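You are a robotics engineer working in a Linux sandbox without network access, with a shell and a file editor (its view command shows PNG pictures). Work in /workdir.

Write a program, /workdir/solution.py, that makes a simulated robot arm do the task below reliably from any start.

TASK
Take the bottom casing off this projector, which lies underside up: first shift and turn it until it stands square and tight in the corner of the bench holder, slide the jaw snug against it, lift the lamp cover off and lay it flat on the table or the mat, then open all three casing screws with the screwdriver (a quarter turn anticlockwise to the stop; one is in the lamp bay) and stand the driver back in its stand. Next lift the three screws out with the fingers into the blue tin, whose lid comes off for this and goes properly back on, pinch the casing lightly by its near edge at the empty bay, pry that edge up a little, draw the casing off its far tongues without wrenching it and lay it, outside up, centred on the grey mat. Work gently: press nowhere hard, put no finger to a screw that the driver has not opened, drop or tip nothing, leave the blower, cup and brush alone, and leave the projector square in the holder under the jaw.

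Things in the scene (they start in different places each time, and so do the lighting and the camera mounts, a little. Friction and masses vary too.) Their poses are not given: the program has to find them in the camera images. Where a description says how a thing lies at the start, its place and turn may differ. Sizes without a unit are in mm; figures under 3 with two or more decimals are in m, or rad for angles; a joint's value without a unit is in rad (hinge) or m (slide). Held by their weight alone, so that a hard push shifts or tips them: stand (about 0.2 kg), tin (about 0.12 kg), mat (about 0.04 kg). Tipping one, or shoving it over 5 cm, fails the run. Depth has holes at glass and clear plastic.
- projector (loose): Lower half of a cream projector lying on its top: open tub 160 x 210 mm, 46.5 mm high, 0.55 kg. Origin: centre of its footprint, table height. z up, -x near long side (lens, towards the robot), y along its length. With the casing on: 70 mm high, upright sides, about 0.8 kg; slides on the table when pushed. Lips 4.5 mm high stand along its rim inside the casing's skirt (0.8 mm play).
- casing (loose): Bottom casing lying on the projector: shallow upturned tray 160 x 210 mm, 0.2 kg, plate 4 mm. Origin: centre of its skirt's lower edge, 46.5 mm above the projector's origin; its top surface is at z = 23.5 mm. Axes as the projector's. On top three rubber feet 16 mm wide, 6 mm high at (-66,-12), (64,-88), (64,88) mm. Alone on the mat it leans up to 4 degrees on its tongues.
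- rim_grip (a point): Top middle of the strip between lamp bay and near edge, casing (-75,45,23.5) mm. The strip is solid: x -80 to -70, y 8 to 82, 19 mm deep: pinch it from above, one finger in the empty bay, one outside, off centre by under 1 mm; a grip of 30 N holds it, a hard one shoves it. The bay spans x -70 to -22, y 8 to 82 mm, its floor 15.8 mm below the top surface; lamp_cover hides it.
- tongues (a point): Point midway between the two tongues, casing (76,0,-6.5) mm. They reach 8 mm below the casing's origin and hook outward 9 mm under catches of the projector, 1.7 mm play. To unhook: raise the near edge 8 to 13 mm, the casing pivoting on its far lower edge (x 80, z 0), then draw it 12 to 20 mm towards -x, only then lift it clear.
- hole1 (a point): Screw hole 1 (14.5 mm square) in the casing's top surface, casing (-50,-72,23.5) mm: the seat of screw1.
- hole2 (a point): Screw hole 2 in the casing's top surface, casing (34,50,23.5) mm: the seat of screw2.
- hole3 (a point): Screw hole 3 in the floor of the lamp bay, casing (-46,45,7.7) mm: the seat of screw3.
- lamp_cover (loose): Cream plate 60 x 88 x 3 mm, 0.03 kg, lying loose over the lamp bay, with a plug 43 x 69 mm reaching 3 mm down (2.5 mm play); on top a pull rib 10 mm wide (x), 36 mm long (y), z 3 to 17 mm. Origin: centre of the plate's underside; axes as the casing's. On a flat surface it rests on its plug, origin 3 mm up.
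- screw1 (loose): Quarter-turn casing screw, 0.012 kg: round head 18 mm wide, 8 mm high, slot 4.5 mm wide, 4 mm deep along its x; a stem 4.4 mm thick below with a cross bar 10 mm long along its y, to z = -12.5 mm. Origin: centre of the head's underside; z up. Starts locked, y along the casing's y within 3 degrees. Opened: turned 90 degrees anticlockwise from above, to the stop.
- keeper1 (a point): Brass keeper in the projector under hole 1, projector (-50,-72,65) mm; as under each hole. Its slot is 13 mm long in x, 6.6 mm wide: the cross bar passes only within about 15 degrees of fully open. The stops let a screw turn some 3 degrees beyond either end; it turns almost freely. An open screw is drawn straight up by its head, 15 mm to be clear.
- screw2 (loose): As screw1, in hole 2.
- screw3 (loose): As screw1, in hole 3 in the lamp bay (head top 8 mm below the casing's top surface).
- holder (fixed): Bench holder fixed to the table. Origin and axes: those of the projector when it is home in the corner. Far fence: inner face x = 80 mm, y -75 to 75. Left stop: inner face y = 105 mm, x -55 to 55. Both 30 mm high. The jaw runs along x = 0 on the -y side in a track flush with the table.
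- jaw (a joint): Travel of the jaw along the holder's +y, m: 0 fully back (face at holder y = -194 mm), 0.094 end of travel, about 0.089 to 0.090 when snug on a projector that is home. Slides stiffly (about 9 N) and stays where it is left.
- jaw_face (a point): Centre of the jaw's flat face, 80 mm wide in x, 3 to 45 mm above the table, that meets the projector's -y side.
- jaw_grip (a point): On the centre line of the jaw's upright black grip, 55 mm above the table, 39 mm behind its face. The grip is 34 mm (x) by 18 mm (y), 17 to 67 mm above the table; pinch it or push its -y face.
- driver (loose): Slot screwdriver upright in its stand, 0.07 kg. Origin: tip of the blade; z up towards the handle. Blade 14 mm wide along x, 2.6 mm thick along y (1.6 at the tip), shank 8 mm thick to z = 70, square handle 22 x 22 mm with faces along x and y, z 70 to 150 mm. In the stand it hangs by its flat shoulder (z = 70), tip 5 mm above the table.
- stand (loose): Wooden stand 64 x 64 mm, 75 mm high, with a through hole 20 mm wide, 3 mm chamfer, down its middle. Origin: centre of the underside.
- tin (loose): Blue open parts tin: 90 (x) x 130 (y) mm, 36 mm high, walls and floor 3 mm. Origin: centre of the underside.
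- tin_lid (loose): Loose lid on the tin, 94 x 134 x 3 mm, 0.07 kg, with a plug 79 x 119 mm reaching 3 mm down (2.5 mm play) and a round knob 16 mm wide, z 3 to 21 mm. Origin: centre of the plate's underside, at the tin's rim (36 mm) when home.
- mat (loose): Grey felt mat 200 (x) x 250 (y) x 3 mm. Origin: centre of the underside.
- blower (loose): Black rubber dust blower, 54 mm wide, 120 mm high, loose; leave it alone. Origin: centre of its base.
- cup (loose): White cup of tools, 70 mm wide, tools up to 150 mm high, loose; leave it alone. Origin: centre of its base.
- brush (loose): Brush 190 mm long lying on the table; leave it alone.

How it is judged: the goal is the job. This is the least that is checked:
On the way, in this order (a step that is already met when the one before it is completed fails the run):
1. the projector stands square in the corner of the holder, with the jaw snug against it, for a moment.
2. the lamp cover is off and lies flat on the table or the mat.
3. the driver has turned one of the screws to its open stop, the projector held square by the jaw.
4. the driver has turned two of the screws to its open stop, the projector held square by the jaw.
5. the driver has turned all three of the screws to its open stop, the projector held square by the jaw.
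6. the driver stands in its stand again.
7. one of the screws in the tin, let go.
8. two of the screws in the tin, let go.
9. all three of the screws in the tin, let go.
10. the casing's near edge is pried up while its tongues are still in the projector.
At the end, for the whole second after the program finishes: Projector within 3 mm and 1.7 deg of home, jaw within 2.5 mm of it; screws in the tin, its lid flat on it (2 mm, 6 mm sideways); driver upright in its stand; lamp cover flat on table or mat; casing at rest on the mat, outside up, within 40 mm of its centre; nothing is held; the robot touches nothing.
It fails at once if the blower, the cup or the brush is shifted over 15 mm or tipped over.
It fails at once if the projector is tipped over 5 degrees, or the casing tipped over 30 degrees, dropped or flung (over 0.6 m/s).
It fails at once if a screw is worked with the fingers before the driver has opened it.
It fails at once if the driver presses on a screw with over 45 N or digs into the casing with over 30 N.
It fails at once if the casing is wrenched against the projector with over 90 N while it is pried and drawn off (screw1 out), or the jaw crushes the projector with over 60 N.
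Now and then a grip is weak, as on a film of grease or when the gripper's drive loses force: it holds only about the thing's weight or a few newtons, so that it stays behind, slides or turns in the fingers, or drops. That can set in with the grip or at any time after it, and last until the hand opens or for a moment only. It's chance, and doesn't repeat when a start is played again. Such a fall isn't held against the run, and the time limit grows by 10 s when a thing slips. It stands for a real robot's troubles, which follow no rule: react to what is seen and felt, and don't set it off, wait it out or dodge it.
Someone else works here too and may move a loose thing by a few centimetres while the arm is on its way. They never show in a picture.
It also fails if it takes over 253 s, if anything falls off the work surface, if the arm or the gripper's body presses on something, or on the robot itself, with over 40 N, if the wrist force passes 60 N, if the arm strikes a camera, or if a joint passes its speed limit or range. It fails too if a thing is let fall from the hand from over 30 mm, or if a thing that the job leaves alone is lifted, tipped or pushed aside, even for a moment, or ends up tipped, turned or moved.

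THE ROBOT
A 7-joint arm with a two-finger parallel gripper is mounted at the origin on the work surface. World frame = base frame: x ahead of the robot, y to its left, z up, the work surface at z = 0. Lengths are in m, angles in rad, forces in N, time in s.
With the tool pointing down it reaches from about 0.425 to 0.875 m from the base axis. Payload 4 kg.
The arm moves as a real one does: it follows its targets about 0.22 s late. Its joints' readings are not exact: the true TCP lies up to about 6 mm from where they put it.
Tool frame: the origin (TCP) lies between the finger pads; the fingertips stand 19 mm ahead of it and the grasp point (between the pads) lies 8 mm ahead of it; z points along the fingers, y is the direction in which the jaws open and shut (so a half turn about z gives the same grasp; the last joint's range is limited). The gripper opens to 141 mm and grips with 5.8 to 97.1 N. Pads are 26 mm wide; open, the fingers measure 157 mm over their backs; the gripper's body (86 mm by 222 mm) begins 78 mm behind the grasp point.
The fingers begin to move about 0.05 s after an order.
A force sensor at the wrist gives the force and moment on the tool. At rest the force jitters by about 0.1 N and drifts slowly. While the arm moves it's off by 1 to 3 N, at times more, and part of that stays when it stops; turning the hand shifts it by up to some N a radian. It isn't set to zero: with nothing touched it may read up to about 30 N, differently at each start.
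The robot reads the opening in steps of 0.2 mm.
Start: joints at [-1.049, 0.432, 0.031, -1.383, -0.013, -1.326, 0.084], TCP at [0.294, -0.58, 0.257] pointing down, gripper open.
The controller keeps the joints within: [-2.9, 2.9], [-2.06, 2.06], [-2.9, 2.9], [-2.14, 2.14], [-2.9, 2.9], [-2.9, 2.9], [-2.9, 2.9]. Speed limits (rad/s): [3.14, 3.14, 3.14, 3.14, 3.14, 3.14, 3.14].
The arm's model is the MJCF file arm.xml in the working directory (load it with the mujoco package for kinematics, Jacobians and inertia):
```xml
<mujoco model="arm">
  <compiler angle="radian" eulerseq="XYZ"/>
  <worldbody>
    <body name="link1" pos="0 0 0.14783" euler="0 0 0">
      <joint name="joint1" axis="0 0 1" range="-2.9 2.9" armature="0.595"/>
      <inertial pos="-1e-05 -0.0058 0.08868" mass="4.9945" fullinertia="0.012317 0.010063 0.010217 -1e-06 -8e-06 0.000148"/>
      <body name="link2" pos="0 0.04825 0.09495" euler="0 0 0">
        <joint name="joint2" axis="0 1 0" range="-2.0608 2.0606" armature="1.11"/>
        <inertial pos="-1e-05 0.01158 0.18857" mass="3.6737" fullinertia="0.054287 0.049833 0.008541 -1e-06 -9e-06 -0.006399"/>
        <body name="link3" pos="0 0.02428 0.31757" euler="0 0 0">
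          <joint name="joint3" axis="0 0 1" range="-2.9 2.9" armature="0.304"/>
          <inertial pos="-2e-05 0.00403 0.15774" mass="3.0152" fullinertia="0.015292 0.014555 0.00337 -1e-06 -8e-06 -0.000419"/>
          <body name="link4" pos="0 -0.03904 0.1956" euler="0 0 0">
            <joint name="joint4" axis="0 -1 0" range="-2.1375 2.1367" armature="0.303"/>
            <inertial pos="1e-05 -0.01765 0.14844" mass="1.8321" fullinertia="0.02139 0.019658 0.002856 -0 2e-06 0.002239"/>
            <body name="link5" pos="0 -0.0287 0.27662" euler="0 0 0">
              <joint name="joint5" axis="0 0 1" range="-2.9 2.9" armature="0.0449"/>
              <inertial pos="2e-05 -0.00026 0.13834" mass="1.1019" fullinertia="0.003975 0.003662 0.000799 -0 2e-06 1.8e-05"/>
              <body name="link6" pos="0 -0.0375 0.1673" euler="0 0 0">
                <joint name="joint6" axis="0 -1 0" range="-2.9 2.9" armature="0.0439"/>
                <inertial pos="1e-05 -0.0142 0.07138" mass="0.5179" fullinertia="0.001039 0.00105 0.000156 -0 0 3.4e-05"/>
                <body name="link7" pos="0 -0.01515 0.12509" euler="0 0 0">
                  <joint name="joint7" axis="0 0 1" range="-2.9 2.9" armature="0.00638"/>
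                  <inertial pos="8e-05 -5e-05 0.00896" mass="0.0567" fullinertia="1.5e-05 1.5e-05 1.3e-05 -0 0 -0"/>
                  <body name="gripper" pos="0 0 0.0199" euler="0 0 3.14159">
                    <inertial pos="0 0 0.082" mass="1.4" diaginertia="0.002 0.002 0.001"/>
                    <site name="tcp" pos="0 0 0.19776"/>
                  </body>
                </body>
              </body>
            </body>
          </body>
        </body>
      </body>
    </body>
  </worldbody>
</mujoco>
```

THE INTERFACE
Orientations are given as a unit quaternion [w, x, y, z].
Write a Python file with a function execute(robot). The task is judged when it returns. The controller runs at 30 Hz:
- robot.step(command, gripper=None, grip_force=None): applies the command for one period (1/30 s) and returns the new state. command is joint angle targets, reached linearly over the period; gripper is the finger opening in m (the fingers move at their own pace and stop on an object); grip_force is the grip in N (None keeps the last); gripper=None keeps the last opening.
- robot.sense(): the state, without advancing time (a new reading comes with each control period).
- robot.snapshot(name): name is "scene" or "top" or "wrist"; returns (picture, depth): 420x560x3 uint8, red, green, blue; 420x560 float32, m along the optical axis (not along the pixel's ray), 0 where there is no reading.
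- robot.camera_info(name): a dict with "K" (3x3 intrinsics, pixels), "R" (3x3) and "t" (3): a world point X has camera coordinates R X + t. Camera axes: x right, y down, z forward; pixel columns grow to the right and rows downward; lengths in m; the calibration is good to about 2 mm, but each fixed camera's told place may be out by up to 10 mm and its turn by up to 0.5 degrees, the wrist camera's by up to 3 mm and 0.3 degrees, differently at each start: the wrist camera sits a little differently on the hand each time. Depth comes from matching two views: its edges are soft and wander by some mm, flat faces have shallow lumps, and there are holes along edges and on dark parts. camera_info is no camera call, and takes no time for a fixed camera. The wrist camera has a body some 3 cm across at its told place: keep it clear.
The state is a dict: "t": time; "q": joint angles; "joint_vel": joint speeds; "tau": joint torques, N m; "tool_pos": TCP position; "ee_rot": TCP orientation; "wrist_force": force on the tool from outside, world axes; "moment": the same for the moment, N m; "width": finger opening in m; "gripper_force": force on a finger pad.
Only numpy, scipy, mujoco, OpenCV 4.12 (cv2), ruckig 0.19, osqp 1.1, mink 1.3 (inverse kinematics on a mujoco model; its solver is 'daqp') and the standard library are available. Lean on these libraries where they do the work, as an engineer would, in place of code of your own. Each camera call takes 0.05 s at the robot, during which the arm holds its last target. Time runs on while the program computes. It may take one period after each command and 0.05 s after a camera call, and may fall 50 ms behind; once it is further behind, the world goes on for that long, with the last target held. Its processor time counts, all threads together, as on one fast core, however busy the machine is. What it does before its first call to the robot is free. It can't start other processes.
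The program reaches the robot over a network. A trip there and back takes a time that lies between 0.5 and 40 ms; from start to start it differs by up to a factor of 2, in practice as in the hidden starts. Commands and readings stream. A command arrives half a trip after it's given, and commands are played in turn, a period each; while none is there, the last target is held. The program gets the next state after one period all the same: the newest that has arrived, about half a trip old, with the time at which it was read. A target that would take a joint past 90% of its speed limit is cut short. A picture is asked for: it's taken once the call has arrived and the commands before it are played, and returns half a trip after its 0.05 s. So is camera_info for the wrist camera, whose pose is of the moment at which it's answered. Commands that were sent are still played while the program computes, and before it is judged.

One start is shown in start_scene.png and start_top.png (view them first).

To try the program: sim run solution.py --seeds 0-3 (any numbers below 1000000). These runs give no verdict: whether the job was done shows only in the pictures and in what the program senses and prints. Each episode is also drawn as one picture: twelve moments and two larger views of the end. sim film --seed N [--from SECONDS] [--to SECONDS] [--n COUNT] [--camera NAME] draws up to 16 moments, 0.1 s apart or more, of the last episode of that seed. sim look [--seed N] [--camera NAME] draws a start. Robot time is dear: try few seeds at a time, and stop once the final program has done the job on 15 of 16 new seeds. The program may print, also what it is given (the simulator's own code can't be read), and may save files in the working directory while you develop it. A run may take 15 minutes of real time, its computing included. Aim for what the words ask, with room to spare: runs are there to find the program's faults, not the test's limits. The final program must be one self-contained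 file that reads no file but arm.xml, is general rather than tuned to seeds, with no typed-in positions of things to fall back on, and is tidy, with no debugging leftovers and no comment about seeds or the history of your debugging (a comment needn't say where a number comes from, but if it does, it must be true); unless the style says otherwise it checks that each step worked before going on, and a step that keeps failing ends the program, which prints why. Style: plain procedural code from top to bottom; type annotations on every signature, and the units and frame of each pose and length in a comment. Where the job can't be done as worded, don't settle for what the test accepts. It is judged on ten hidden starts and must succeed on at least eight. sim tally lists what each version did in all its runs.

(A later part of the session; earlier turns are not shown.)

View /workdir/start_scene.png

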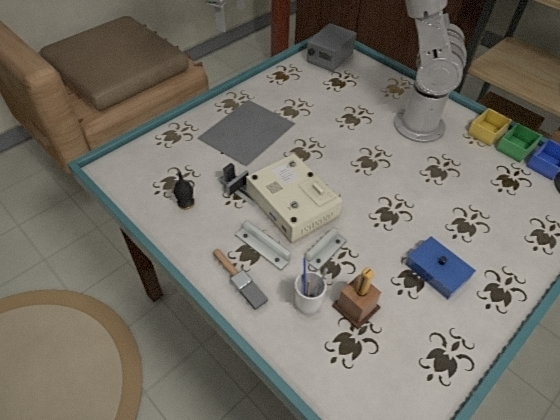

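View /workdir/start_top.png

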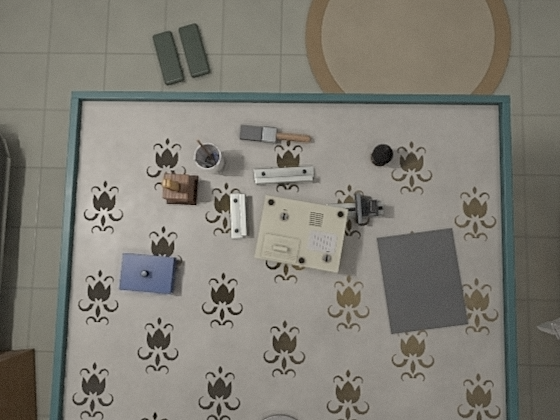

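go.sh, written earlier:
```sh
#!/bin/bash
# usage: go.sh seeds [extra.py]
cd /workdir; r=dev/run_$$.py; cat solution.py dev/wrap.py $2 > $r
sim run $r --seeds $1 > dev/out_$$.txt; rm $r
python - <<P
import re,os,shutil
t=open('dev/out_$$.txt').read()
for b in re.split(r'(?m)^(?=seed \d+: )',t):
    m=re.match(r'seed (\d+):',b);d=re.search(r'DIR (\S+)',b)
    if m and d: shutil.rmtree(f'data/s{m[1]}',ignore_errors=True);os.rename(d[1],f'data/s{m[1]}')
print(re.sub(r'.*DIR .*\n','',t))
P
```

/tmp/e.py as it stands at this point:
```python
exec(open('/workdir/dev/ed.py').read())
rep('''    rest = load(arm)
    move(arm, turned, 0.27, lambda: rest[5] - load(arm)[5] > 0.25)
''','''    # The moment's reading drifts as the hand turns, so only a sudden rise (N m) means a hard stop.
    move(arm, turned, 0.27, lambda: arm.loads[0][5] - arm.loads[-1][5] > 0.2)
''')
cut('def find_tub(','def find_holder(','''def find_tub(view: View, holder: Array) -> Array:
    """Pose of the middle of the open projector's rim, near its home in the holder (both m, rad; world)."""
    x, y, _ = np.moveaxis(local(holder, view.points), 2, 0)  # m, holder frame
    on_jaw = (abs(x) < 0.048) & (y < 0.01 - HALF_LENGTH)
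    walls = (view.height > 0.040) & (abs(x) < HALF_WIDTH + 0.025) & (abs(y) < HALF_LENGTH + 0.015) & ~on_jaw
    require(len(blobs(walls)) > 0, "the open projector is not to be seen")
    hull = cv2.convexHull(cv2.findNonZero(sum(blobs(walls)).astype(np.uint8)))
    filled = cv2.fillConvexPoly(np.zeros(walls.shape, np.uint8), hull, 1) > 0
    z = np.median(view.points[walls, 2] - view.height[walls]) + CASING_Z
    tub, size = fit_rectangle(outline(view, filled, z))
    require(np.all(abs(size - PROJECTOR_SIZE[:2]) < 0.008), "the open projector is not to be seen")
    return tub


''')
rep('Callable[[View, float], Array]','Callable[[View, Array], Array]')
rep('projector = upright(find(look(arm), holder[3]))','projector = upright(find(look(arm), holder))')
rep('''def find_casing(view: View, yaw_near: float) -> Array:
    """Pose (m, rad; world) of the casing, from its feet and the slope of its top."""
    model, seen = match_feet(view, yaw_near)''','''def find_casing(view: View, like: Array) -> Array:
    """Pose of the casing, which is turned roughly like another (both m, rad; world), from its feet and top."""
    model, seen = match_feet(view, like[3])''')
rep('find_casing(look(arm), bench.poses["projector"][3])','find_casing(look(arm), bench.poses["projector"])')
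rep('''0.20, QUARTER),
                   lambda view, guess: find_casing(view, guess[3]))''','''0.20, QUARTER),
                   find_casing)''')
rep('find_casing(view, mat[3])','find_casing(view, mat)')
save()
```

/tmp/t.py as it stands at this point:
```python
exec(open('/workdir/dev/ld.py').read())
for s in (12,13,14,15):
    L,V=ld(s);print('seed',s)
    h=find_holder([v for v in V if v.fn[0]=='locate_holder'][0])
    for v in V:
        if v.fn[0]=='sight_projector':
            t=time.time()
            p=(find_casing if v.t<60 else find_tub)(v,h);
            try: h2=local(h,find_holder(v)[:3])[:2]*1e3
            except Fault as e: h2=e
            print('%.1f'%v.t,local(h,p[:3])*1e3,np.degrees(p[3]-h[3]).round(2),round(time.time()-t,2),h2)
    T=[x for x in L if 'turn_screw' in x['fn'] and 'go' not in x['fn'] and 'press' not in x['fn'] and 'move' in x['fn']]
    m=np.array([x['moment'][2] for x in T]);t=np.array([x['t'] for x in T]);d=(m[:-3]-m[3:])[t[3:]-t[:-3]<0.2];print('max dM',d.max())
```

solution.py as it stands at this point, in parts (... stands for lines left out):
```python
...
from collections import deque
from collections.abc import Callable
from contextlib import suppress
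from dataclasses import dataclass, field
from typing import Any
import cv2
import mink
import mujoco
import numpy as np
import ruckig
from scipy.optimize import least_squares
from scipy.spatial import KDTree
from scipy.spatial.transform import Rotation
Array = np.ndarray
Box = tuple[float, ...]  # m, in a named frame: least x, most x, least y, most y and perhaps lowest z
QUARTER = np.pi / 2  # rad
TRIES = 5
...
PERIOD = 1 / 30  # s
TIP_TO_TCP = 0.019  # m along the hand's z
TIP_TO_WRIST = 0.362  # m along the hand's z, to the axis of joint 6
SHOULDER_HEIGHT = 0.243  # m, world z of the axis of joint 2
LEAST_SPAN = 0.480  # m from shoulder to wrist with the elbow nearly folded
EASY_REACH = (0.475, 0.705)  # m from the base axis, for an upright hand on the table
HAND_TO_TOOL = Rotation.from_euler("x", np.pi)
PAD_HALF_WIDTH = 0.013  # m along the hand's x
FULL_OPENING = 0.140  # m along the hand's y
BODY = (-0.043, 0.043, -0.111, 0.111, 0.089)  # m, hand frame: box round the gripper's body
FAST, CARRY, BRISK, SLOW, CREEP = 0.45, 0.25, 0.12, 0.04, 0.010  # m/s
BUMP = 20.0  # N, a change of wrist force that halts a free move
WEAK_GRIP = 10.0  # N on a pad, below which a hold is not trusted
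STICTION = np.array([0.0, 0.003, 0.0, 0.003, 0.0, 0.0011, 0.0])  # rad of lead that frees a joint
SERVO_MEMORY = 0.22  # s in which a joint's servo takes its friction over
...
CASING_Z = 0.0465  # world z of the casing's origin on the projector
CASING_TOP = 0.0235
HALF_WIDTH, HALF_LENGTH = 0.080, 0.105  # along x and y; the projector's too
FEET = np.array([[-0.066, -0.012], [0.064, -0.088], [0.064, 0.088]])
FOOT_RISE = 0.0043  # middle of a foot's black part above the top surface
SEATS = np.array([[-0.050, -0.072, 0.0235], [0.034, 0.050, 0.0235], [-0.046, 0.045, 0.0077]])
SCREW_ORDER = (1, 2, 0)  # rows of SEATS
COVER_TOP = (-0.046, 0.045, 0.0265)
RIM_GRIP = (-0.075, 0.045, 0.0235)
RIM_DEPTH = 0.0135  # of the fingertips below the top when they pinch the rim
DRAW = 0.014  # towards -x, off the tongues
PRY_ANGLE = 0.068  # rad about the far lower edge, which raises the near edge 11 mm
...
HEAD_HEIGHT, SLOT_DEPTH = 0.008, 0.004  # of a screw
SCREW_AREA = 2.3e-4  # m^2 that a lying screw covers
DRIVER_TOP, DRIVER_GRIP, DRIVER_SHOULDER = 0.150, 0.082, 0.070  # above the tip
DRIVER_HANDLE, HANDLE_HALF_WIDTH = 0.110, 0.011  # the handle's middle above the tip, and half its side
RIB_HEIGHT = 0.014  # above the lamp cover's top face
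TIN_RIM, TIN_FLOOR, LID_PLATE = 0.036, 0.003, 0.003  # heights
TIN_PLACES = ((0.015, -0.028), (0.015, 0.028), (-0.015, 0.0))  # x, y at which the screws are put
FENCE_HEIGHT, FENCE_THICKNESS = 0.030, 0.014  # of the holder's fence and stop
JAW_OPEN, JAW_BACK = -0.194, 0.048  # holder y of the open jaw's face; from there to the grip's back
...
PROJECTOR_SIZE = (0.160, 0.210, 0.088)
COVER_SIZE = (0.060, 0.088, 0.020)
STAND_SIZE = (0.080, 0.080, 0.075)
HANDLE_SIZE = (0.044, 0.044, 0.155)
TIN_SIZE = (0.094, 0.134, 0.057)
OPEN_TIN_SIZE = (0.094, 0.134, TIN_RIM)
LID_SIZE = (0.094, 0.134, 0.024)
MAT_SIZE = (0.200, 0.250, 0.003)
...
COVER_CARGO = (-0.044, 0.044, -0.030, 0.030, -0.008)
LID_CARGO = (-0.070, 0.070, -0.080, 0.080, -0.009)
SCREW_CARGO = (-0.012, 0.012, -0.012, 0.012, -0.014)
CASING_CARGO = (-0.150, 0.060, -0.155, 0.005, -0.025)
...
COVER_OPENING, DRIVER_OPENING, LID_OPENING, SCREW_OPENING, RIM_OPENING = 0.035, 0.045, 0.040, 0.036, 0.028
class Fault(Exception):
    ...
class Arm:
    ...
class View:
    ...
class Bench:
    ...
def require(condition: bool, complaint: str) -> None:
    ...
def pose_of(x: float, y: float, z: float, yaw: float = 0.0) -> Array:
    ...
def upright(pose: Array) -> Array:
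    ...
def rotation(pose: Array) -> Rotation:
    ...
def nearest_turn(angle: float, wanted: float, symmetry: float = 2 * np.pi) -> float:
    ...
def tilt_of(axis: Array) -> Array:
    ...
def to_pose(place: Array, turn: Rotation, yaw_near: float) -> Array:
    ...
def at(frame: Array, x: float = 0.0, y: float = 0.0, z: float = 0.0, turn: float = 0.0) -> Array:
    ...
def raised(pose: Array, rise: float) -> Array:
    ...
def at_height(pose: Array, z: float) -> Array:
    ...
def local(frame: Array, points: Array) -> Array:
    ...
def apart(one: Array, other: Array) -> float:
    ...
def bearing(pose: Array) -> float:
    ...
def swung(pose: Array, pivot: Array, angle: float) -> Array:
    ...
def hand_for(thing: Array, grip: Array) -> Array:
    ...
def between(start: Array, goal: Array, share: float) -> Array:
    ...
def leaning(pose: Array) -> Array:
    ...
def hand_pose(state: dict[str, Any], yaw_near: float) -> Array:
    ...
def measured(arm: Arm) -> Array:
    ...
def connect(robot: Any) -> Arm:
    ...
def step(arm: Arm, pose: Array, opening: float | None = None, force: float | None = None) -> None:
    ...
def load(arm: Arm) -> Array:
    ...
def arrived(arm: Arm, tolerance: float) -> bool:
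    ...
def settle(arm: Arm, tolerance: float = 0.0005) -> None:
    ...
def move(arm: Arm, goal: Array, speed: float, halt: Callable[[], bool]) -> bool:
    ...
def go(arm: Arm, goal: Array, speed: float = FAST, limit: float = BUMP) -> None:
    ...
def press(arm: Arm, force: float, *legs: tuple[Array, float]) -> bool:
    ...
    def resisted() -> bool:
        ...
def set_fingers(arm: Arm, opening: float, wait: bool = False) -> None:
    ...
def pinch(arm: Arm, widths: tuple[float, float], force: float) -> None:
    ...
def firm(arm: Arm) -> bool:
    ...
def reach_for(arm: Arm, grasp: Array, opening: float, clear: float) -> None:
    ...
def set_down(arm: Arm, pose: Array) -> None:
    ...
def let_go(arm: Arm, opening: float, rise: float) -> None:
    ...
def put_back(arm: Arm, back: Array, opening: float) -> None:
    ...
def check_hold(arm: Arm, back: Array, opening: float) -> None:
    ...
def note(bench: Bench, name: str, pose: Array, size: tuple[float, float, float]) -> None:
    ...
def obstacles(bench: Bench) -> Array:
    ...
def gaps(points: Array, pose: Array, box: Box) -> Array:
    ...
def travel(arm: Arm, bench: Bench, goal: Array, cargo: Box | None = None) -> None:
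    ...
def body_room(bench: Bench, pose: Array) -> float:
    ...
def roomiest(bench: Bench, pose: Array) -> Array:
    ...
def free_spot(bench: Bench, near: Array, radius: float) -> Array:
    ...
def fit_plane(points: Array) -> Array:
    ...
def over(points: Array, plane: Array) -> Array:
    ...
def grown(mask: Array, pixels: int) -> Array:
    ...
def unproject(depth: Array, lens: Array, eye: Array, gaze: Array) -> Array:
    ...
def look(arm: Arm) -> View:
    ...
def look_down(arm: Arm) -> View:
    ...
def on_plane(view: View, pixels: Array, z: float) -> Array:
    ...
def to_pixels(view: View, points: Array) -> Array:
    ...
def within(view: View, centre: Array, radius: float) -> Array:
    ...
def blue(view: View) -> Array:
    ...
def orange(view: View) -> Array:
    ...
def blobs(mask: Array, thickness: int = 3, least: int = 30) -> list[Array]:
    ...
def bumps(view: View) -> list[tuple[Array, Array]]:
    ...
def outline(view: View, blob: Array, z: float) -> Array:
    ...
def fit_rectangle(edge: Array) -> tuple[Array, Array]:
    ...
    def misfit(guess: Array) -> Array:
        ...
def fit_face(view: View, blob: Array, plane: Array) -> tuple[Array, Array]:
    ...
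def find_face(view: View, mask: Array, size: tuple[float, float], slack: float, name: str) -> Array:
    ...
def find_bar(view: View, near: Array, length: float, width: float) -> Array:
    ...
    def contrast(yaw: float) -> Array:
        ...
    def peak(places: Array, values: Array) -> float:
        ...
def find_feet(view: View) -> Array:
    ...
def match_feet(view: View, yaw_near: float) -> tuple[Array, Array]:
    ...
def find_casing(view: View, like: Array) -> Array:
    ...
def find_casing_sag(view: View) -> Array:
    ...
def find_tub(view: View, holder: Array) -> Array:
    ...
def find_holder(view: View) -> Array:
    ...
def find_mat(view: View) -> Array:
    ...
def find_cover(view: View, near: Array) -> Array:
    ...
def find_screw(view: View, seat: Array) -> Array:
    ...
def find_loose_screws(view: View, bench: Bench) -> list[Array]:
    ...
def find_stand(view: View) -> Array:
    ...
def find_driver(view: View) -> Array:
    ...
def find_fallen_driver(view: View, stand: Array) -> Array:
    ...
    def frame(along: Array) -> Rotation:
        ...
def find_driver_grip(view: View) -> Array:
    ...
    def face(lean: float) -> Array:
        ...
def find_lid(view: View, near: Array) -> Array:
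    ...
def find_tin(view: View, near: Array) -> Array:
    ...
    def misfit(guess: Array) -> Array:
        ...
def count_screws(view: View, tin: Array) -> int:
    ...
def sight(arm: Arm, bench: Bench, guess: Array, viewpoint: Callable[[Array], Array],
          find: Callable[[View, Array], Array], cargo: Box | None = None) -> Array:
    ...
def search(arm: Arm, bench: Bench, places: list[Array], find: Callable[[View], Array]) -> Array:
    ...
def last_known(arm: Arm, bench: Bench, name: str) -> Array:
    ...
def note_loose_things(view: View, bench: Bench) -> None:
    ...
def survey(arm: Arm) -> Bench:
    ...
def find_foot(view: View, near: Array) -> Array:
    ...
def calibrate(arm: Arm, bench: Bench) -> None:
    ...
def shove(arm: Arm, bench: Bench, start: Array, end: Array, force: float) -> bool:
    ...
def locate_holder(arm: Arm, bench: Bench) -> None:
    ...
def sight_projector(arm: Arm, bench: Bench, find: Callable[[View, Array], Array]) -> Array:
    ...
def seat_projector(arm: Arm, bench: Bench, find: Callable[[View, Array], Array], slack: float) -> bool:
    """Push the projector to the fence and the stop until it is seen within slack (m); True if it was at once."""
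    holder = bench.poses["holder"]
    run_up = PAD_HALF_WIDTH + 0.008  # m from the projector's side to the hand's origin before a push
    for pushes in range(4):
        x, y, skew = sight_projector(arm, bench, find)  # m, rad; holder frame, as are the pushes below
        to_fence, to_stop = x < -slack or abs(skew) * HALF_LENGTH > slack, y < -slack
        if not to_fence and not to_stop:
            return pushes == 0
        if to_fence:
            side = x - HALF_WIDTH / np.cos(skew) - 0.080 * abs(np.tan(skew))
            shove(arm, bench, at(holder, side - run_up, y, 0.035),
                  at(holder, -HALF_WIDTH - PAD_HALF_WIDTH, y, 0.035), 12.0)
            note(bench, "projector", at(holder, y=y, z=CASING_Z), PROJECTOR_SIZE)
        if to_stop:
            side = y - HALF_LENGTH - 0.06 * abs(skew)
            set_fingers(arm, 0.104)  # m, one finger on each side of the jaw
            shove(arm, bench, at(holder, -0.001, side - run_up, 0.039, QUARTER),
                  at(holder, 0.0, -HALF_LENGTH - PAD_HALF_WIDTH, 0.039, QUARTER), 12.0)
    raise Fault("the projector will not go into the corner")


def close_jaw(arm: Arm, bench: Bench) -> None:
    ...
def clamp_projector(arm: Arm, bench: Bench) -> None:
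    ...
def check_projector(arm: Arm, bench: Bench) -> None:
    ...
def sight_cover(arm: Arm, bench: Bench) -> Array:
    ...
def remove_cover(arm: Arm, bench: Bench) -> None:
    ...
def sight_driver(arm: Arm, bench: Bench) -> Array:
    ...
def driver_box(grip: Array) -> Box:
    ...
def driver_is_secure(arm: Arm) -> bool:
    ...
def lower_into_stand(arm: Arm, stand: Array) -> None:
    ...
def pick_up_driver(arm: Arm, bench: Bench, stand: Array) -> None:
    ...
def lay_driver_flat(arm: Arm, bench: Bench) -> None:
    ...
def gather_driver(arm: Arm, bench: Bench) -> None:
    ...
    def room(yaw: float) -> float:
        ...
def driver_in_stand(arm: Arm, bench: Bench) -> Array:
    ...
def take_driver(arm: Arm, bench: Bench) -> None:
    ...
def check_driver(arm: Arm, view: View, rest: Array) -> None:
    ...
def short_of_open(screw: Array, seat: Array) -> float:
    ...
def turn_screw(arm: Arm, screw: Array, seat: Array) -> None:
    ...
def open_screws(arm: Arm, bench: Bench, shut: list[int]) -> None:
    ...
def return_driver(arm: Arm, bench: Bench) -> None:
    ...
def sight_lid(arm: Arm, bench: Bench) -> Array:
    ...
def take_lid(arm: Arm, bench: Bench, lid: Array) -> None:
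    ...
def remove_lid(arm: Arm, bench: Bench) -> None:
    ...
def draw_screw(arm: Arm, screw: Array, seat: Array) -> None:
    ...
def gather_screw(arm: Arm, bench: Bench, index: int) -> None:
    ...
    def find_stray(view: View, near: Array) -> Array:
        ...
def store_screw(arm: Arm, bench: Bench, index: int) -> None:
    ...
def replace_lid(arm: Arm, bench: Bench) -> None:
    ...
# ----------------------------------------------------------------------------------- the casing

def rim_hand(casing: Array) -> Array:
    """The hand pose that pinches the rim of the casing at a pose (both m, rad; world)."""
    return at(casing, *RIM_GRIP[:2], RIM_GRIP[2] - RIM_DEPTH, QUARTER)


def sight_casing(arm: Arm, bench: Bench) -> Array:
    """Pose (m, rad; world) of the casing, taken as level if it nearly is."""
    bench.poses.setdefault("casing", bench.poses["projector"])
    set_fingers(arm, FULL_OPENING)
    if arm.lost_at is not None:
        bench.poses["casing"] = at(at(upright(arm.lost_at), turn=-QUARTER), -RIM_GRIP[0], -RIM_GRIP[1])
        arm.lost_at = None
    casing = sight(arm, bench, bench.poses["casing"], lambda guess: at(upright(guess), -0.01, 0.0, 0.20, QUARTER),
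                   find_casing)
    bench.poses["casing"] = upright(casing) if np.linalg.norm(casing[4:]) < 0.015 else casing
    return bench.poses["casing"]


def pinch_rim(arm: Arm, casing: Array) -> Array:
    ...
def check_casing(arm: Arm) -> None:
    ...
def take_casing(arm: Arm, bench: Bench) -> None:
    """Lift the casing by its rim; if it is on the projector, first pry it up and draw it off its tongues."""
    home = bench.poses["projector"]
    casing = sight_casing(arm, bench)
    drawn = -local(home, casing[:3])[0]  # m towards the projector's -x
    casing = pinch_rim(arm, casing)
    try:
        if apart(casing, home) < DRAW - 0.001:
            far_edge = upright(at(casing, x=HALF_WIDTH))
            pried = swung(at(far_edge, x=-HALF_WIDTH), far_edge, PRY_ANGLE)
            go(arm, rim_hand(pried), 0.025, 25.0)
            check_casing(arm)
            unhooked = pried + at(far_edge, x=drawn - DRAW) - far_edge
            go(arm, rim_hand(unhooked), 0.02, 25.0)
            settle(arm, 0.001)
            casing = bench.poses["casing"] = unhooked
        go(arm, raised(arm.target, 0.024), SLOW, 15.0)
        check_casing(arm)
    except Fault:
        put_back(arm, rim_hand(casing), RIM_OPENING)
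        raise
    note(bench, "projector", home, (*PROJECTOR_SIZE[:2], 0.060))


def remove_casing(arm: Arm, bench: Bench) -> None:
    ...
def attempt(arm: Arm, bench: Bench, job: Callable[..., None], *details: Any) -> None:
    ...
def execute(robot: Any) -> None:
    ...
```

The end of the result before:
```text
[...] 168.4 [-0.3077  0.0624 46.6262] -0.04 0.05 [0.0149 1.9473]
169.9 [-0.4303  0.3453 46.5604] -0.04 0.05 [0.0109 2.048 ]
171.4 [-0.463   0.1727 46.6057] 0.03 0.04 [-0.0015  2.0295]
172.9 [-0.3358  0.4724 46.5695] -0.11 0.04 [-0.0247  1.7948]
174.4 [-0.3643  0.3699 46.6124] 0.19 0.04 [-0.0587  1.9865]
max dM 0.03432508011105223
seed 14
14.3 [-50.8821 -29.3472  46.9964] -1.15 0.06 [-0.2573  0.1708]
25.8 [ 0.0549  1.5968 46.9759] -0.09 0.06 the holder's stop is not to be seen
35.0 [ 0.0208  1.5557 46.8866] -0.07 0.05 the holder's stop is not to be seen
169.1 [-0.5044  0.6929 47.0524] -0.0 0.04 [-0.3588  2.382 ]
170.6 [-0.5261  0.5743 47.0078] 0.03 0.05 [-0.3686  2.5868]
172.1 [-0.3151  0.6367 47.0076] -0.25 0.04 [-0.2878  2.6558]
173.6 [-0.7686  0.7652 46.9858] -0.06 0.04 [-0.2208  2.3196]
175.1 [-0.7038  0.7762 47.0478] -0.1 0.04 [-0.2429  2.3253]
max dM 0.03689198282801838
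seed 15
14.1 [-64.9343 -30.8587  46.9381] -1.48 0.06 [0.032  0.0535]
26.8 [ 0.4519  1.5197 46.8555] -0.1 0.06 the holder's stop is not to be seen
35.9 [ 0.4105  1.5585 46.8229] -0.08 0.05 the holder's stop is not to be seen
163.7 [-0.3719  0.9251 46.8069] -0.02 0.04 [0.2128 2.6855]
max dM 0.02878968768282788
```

```bash
cd /workdir && cat > /tmp/e.py <<'E'
exec(open('/workdir/dev/ed.py').read())
rep('''    for pushes in range(4):
        x, y, skew = sight_projector(arm, bench, find)  # m, rad; holder frame, as are the pushes below
        to_fence, to_stop = x < -slack or abs(skew) * HALF_LENGTH > slack, y < -slack
        if not to_fence and not to_stop:
            return pushes == 0
''','''    before = (np.inf, np.inf)
    for pushes in range(4):
        x, y, skew = sight_projector(arm, bench, find)  # m, rad; holder frame, as are the pushes below
        square = abs(skew) * HALF_LENGTH < slack
        to_fence, to_stop = x < -slack or not square, y < -slack
        if not to_fence and not to_stop:
            return pushes == 0
        if square and np.hypot(x, y) < 0.006 and np.hypot(x - before[0], y - before[1]) < 0.0007:
            bench.poses["holder"] = at(holder, x, y)  # pushing gains nothing, so the corner is here
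            return False
        before = (x, y)
''')
save()
E
python /tmp/e.py
echo "_inject(('remove_cover',0.09),('open_screws',0.12),('remove_casing',0.2))" > dev/i4.py
(dev/go.sh 10 dev/i3.py > /tmp/o1 &  dev/go.sh 12 dev/i4.py > /tmp/o2 & dev/go.sh 16 dev/i2.py > /tmp/o3 & wait); cat /tmp/o1 /tmp/o2 /tmp/o3
```

```text
seed 10: ran (218.55 s, 0.76 s of it while the program computed)
  peaks (forces smoothed over 0.04 s; joint_speed as a share of its limit): {'wrist_N': 44.45, 'joint_speed': 0.73}
  printed:
    [81.3] INJECT ('return_driver', 0.12)
    [83.2] 83 s, return_driver: it slipped out of the fingers
    [170.7] INJECT ('replace_lid', 0.1)
    [172.0] 172 s, replace_lid: it slipped out of the fingers
    [180.6] 181 s, replace_lid: the hand met something on its way
    [187.9] 188 s, replace_lid: the lid is not properly on
    [216.8] Done: the casing lies on the mat.
    [216.8] end
seed 10 drawn, picture: /workdir/pics/film_49_10.png
1 run

seed 12: ran (190.12 s, 0.68 s of it while the program computed)
  peaks (forces smoothed over 0.04 s; joint_speed as a share of its limit): {'wrist_N': 32.43, 'joint_speed': 0.73}
  printed:
    [40.8] INJECT ('remove_cover', 0.09)
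    [41.5] 42 s, remove_cover: it slipped out of the fingers
    [61.4] INJECT ('open_screws', 0.12)
    [63.7] 64 s, open_screws: the hand met something on its way
    [69.4] 69 s, open_screws: the driver was loose in the fingers
    [171.2] INJECT ('remove_casing', 0.2)
    [171.7] 172 s, remove_casing: it slipped out of the fingers
    [188.4] Done: the casing lies on the mat.
    [188.4] end
seed 12 drawn, picture: /workdir/pics/film_48_12.png
1 run

seed 16: ran (46.09 s, 0.09 s of it while the program computed)
  peaks (forces smoothed over 0.04 s; joint_speed as a share of its limit): {'wrist_N': 2.97, 'joint_speed': 0.73}; upsets: ['mat was moved 20 mm at 1.0 s']
  printed:
    [8.1] 8 s, calibrate: the casing is not where it was
    [17.0] 17 s, calibrate: the casing is not where it was
    [26.0] 26 s, calibrate: the casing is not where it was
    [35.1] 35 s, calibrate: the casing is not where it was
    [44.1] 44 s, calibrate: the casing is not where it was
    [44.7] Stopped: calibrate failed 5 times.
    [44.7] end
seed 16 drawn, picture: /workdir/pics/film_50_16.png
1 run
```

```bash
cd /workdir && cat > /tmp/t.py <<'E'
exec(open('/workdir/dev/ld.py').read())
L,V=ld(16)
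ims=[]
for v in V[1:7]:
    print(v.t,find_feet(v));ims+=[lab(v),hm(v)]
mont(ims,4)
for s in (10,12):
    L,V=ld(s);F=np.array([x['wrist_force'] for x in L]);n=np.linalg.norm(F-np.median(F,0),axis=1)
    last=-9
    for i in np.nonzero(n>15)[0]:
        if L[i]['t']-last>1: print(s,L[i]['t'],n[i:i+30].max(),L[i]['fn'][:7])
        last=L[i]['t']
E
python /tmp/t.py
```

View /workdir/pics/m.png

```text
2.8 [[ 0.5719 -0.0904  0.0745]
 [ 0.4666  0.0169  0.0745]
 [ 0.6179  0.079   0.0747]]
4.4833 [[0.4676 0.0164 0.0742]
 [0.6186 0.0787 0.0744]]
5.825 [[0.6185 0.0783 0.0746]]
8.1 []
11.4833 [[ 0.572  -0.0902  0.0744]
 [ 0.4666  0.0168  0.0745]
 [ 0.6181  0.0794  0.0746]]
13.1333 [[0.4675 0.0162 0.0744]
 [0.6187 0.0785 0.0744]]
10 18.15 19.367022415465854 ['move', '<genexpr>', 'press', 'shove', 'seat_projector', 'clamp_projector', 'attempt']
10 32.45 22.948577144057857 ['move', '<genexpr>', 'press', 'shove', 'close_jaw', 'clamp_projector', 'attempt']
10 177.975 44.47081850144801 ['settle', 'pinch', 'take_lid', 'replace_lid', 'attempt', 'execute', 'execute']
12 18.9583 17.869785290051713 ['move', '<genexpr>', 'press', 'shove', 'seat_projector', 'clamp_projector', 'attempt']
12 32.1417 22.54006867669056 ['move', '<genexpr>', 'press', 'shove', 'close_jaw', 'clamp_projector', 'attempt']
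12 61.9167 32.90037030884364 ['move', 'go', 'travel', 'open_screws', 'attempt', 'execute', 'execute']
```

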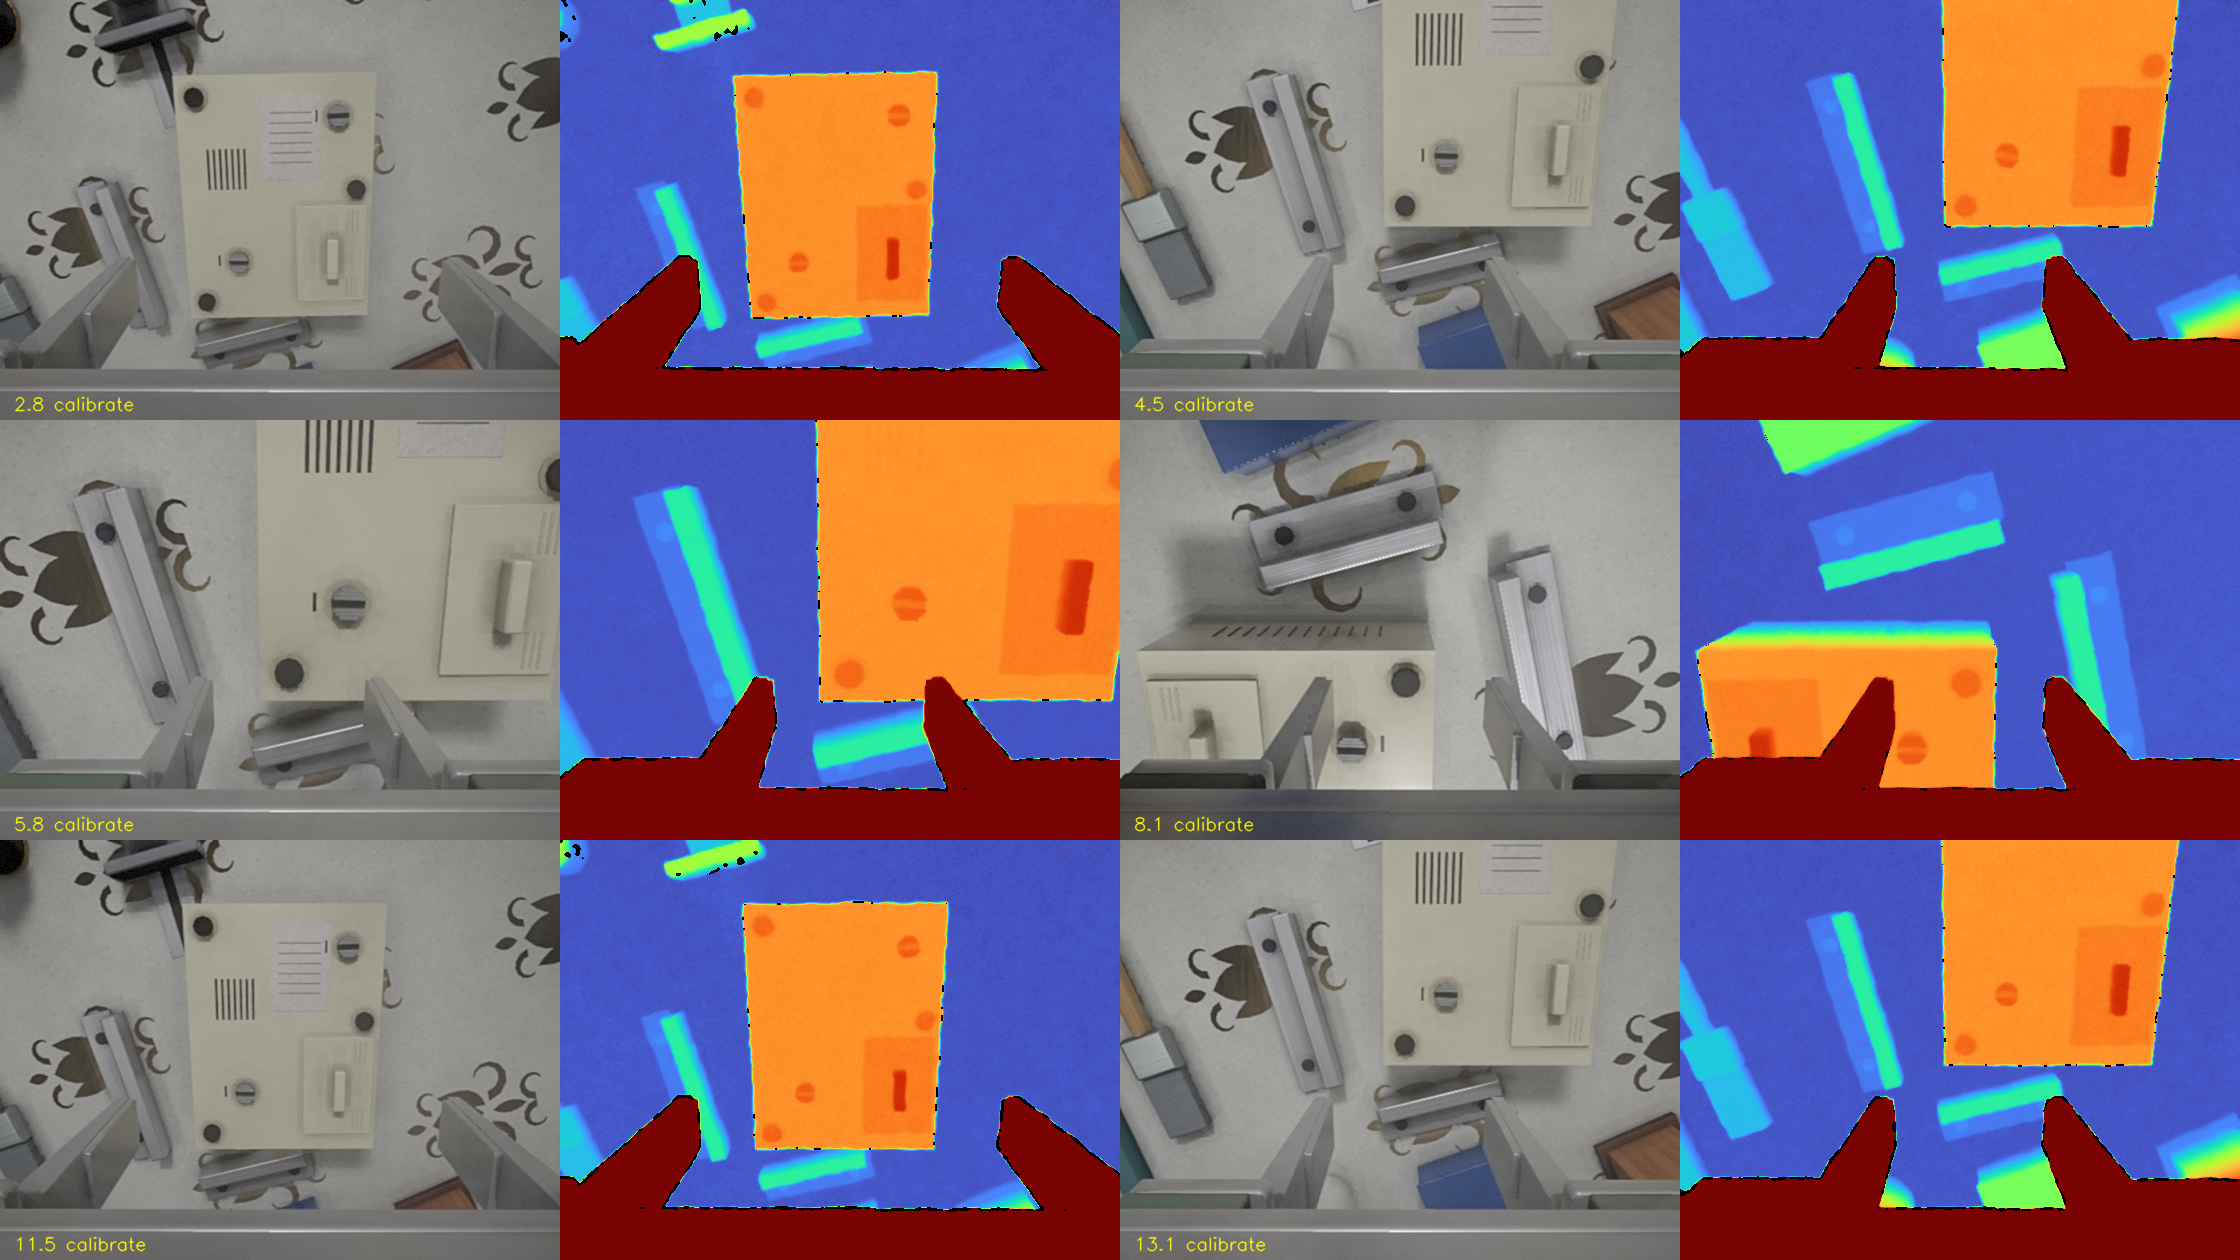

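```bash
cd /workdir && cat > /tmp/t.py <<'E'
exec(open('/workdir/dev/ld.py').read())
def feet(view):
    light = cv2.GaussianBlur(view.rgb.mean(axis=2, dtype=np.float32), (0, 0), 0.7)
    backdrop = cv2.morphologyEx(light, cv2.MORPH_CLOSE, np.ones((51, 51), np.uint8))
    out=[]
    for blob in blobs((light < 0.6 * backdrop) & grown(view.height > 0.02, 3), 9, 80):
        ring = grown(blob, 9) & ~grown(blob, 4)
        nan=np.isnan(view.height[ring]).mean()
        black, cream = np.percentile(light[blob], 30), np.median(backdrop[blob])
        for disc in blobs(blob & (light < black + 0.2 * (cream - black)), 7, 80)[:1]:
            if nan>0.9: continue
            z = np.nanmedian(view.points[ring, 2]) + FOOT_RISE
            rows, columns = np.nonzero(disc)
            centre = on_plane(view, np.array([[columns.mean(), rows.mean()]]), z)[0]
            radii = np.linalg.norm(outline(view, disc, z) - centre, axis=1)
            out.append((z*1e3,radii.mean()*1e3,radii.std()*1e3,nan,black/cream,view.eye[2]*1e3,columns.mean(),rows.mean(),*centre[:2]))
    return out
A=[]
for s in (0,3,4,5,6,7,8,10,11,12,13,14,15,16):
    L,V=ld(s)
    for v in V:
        if v.fn[0] in('calibrate','pinch_rim','sight_projector','seat_projector') or v.fn[:2]==['sight','sight_casing'] or (v.fn[0]=='remove_casing' and v.eye[2]<0.6):
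            for f in feet(v): A.append((s,v.t,*f))
A=np.array(A);np.save('/tmp/A',A)
ok=(abs(A[:,3]-7.2)<1)&(A[:,4]<0.7)&(A[:,5]<=.25)
print('s t z r std nan ratio eye col row')
print(len(A),ok.sum());print(np.percentile(A[ok],[0,2,50,98,100],axis=0)[:,:10].round(2))
near=~ok&(abs(A[:,3]-7.2)<2.2)&(A[:,4]<1.5)
print(A[near][:,:10].round(2))
E
python /tmp/t.py
```

```text
s t z r std nan ratio eye col row
1002 380
[[  0.     2.49  28.74   6.34   0.19   0.     0.12 256.73  14.78   7.43]
 [  0.     2.55  31.14   6.66   0.21   0.     0.18 298.67 174.75  65.93]
 [ 10.    14.75  74.21   7.12   0.32   0.     0.24 444.78 296.16 196.41]
 [ 16.   196.64  75.44   7.74   0.58   0.04   0.42 492.11 471.23 298.94]
 [ 16.   214.78  88.95   7.99   0.69   0.06   0.46 504.88 543.58 305.06]]
[[  0.    10.59  76.12 ... 405.36 124.78 328.49]
 [  0.    26.62  77.72 ... 472.05 250.85 234.79]
 [  0.   164.48  10.59 ... 488.37  51.52   7.13]
 ...
 [ 16.    35.07  75.27 ... 300.78 231.45 310.51]
 [ 16.    44.08  74.61 ... 300.72 285.15 260.  ]
 [ 16.    44.08  75.32 ... 300.72 230.94 310.4 ]]
```

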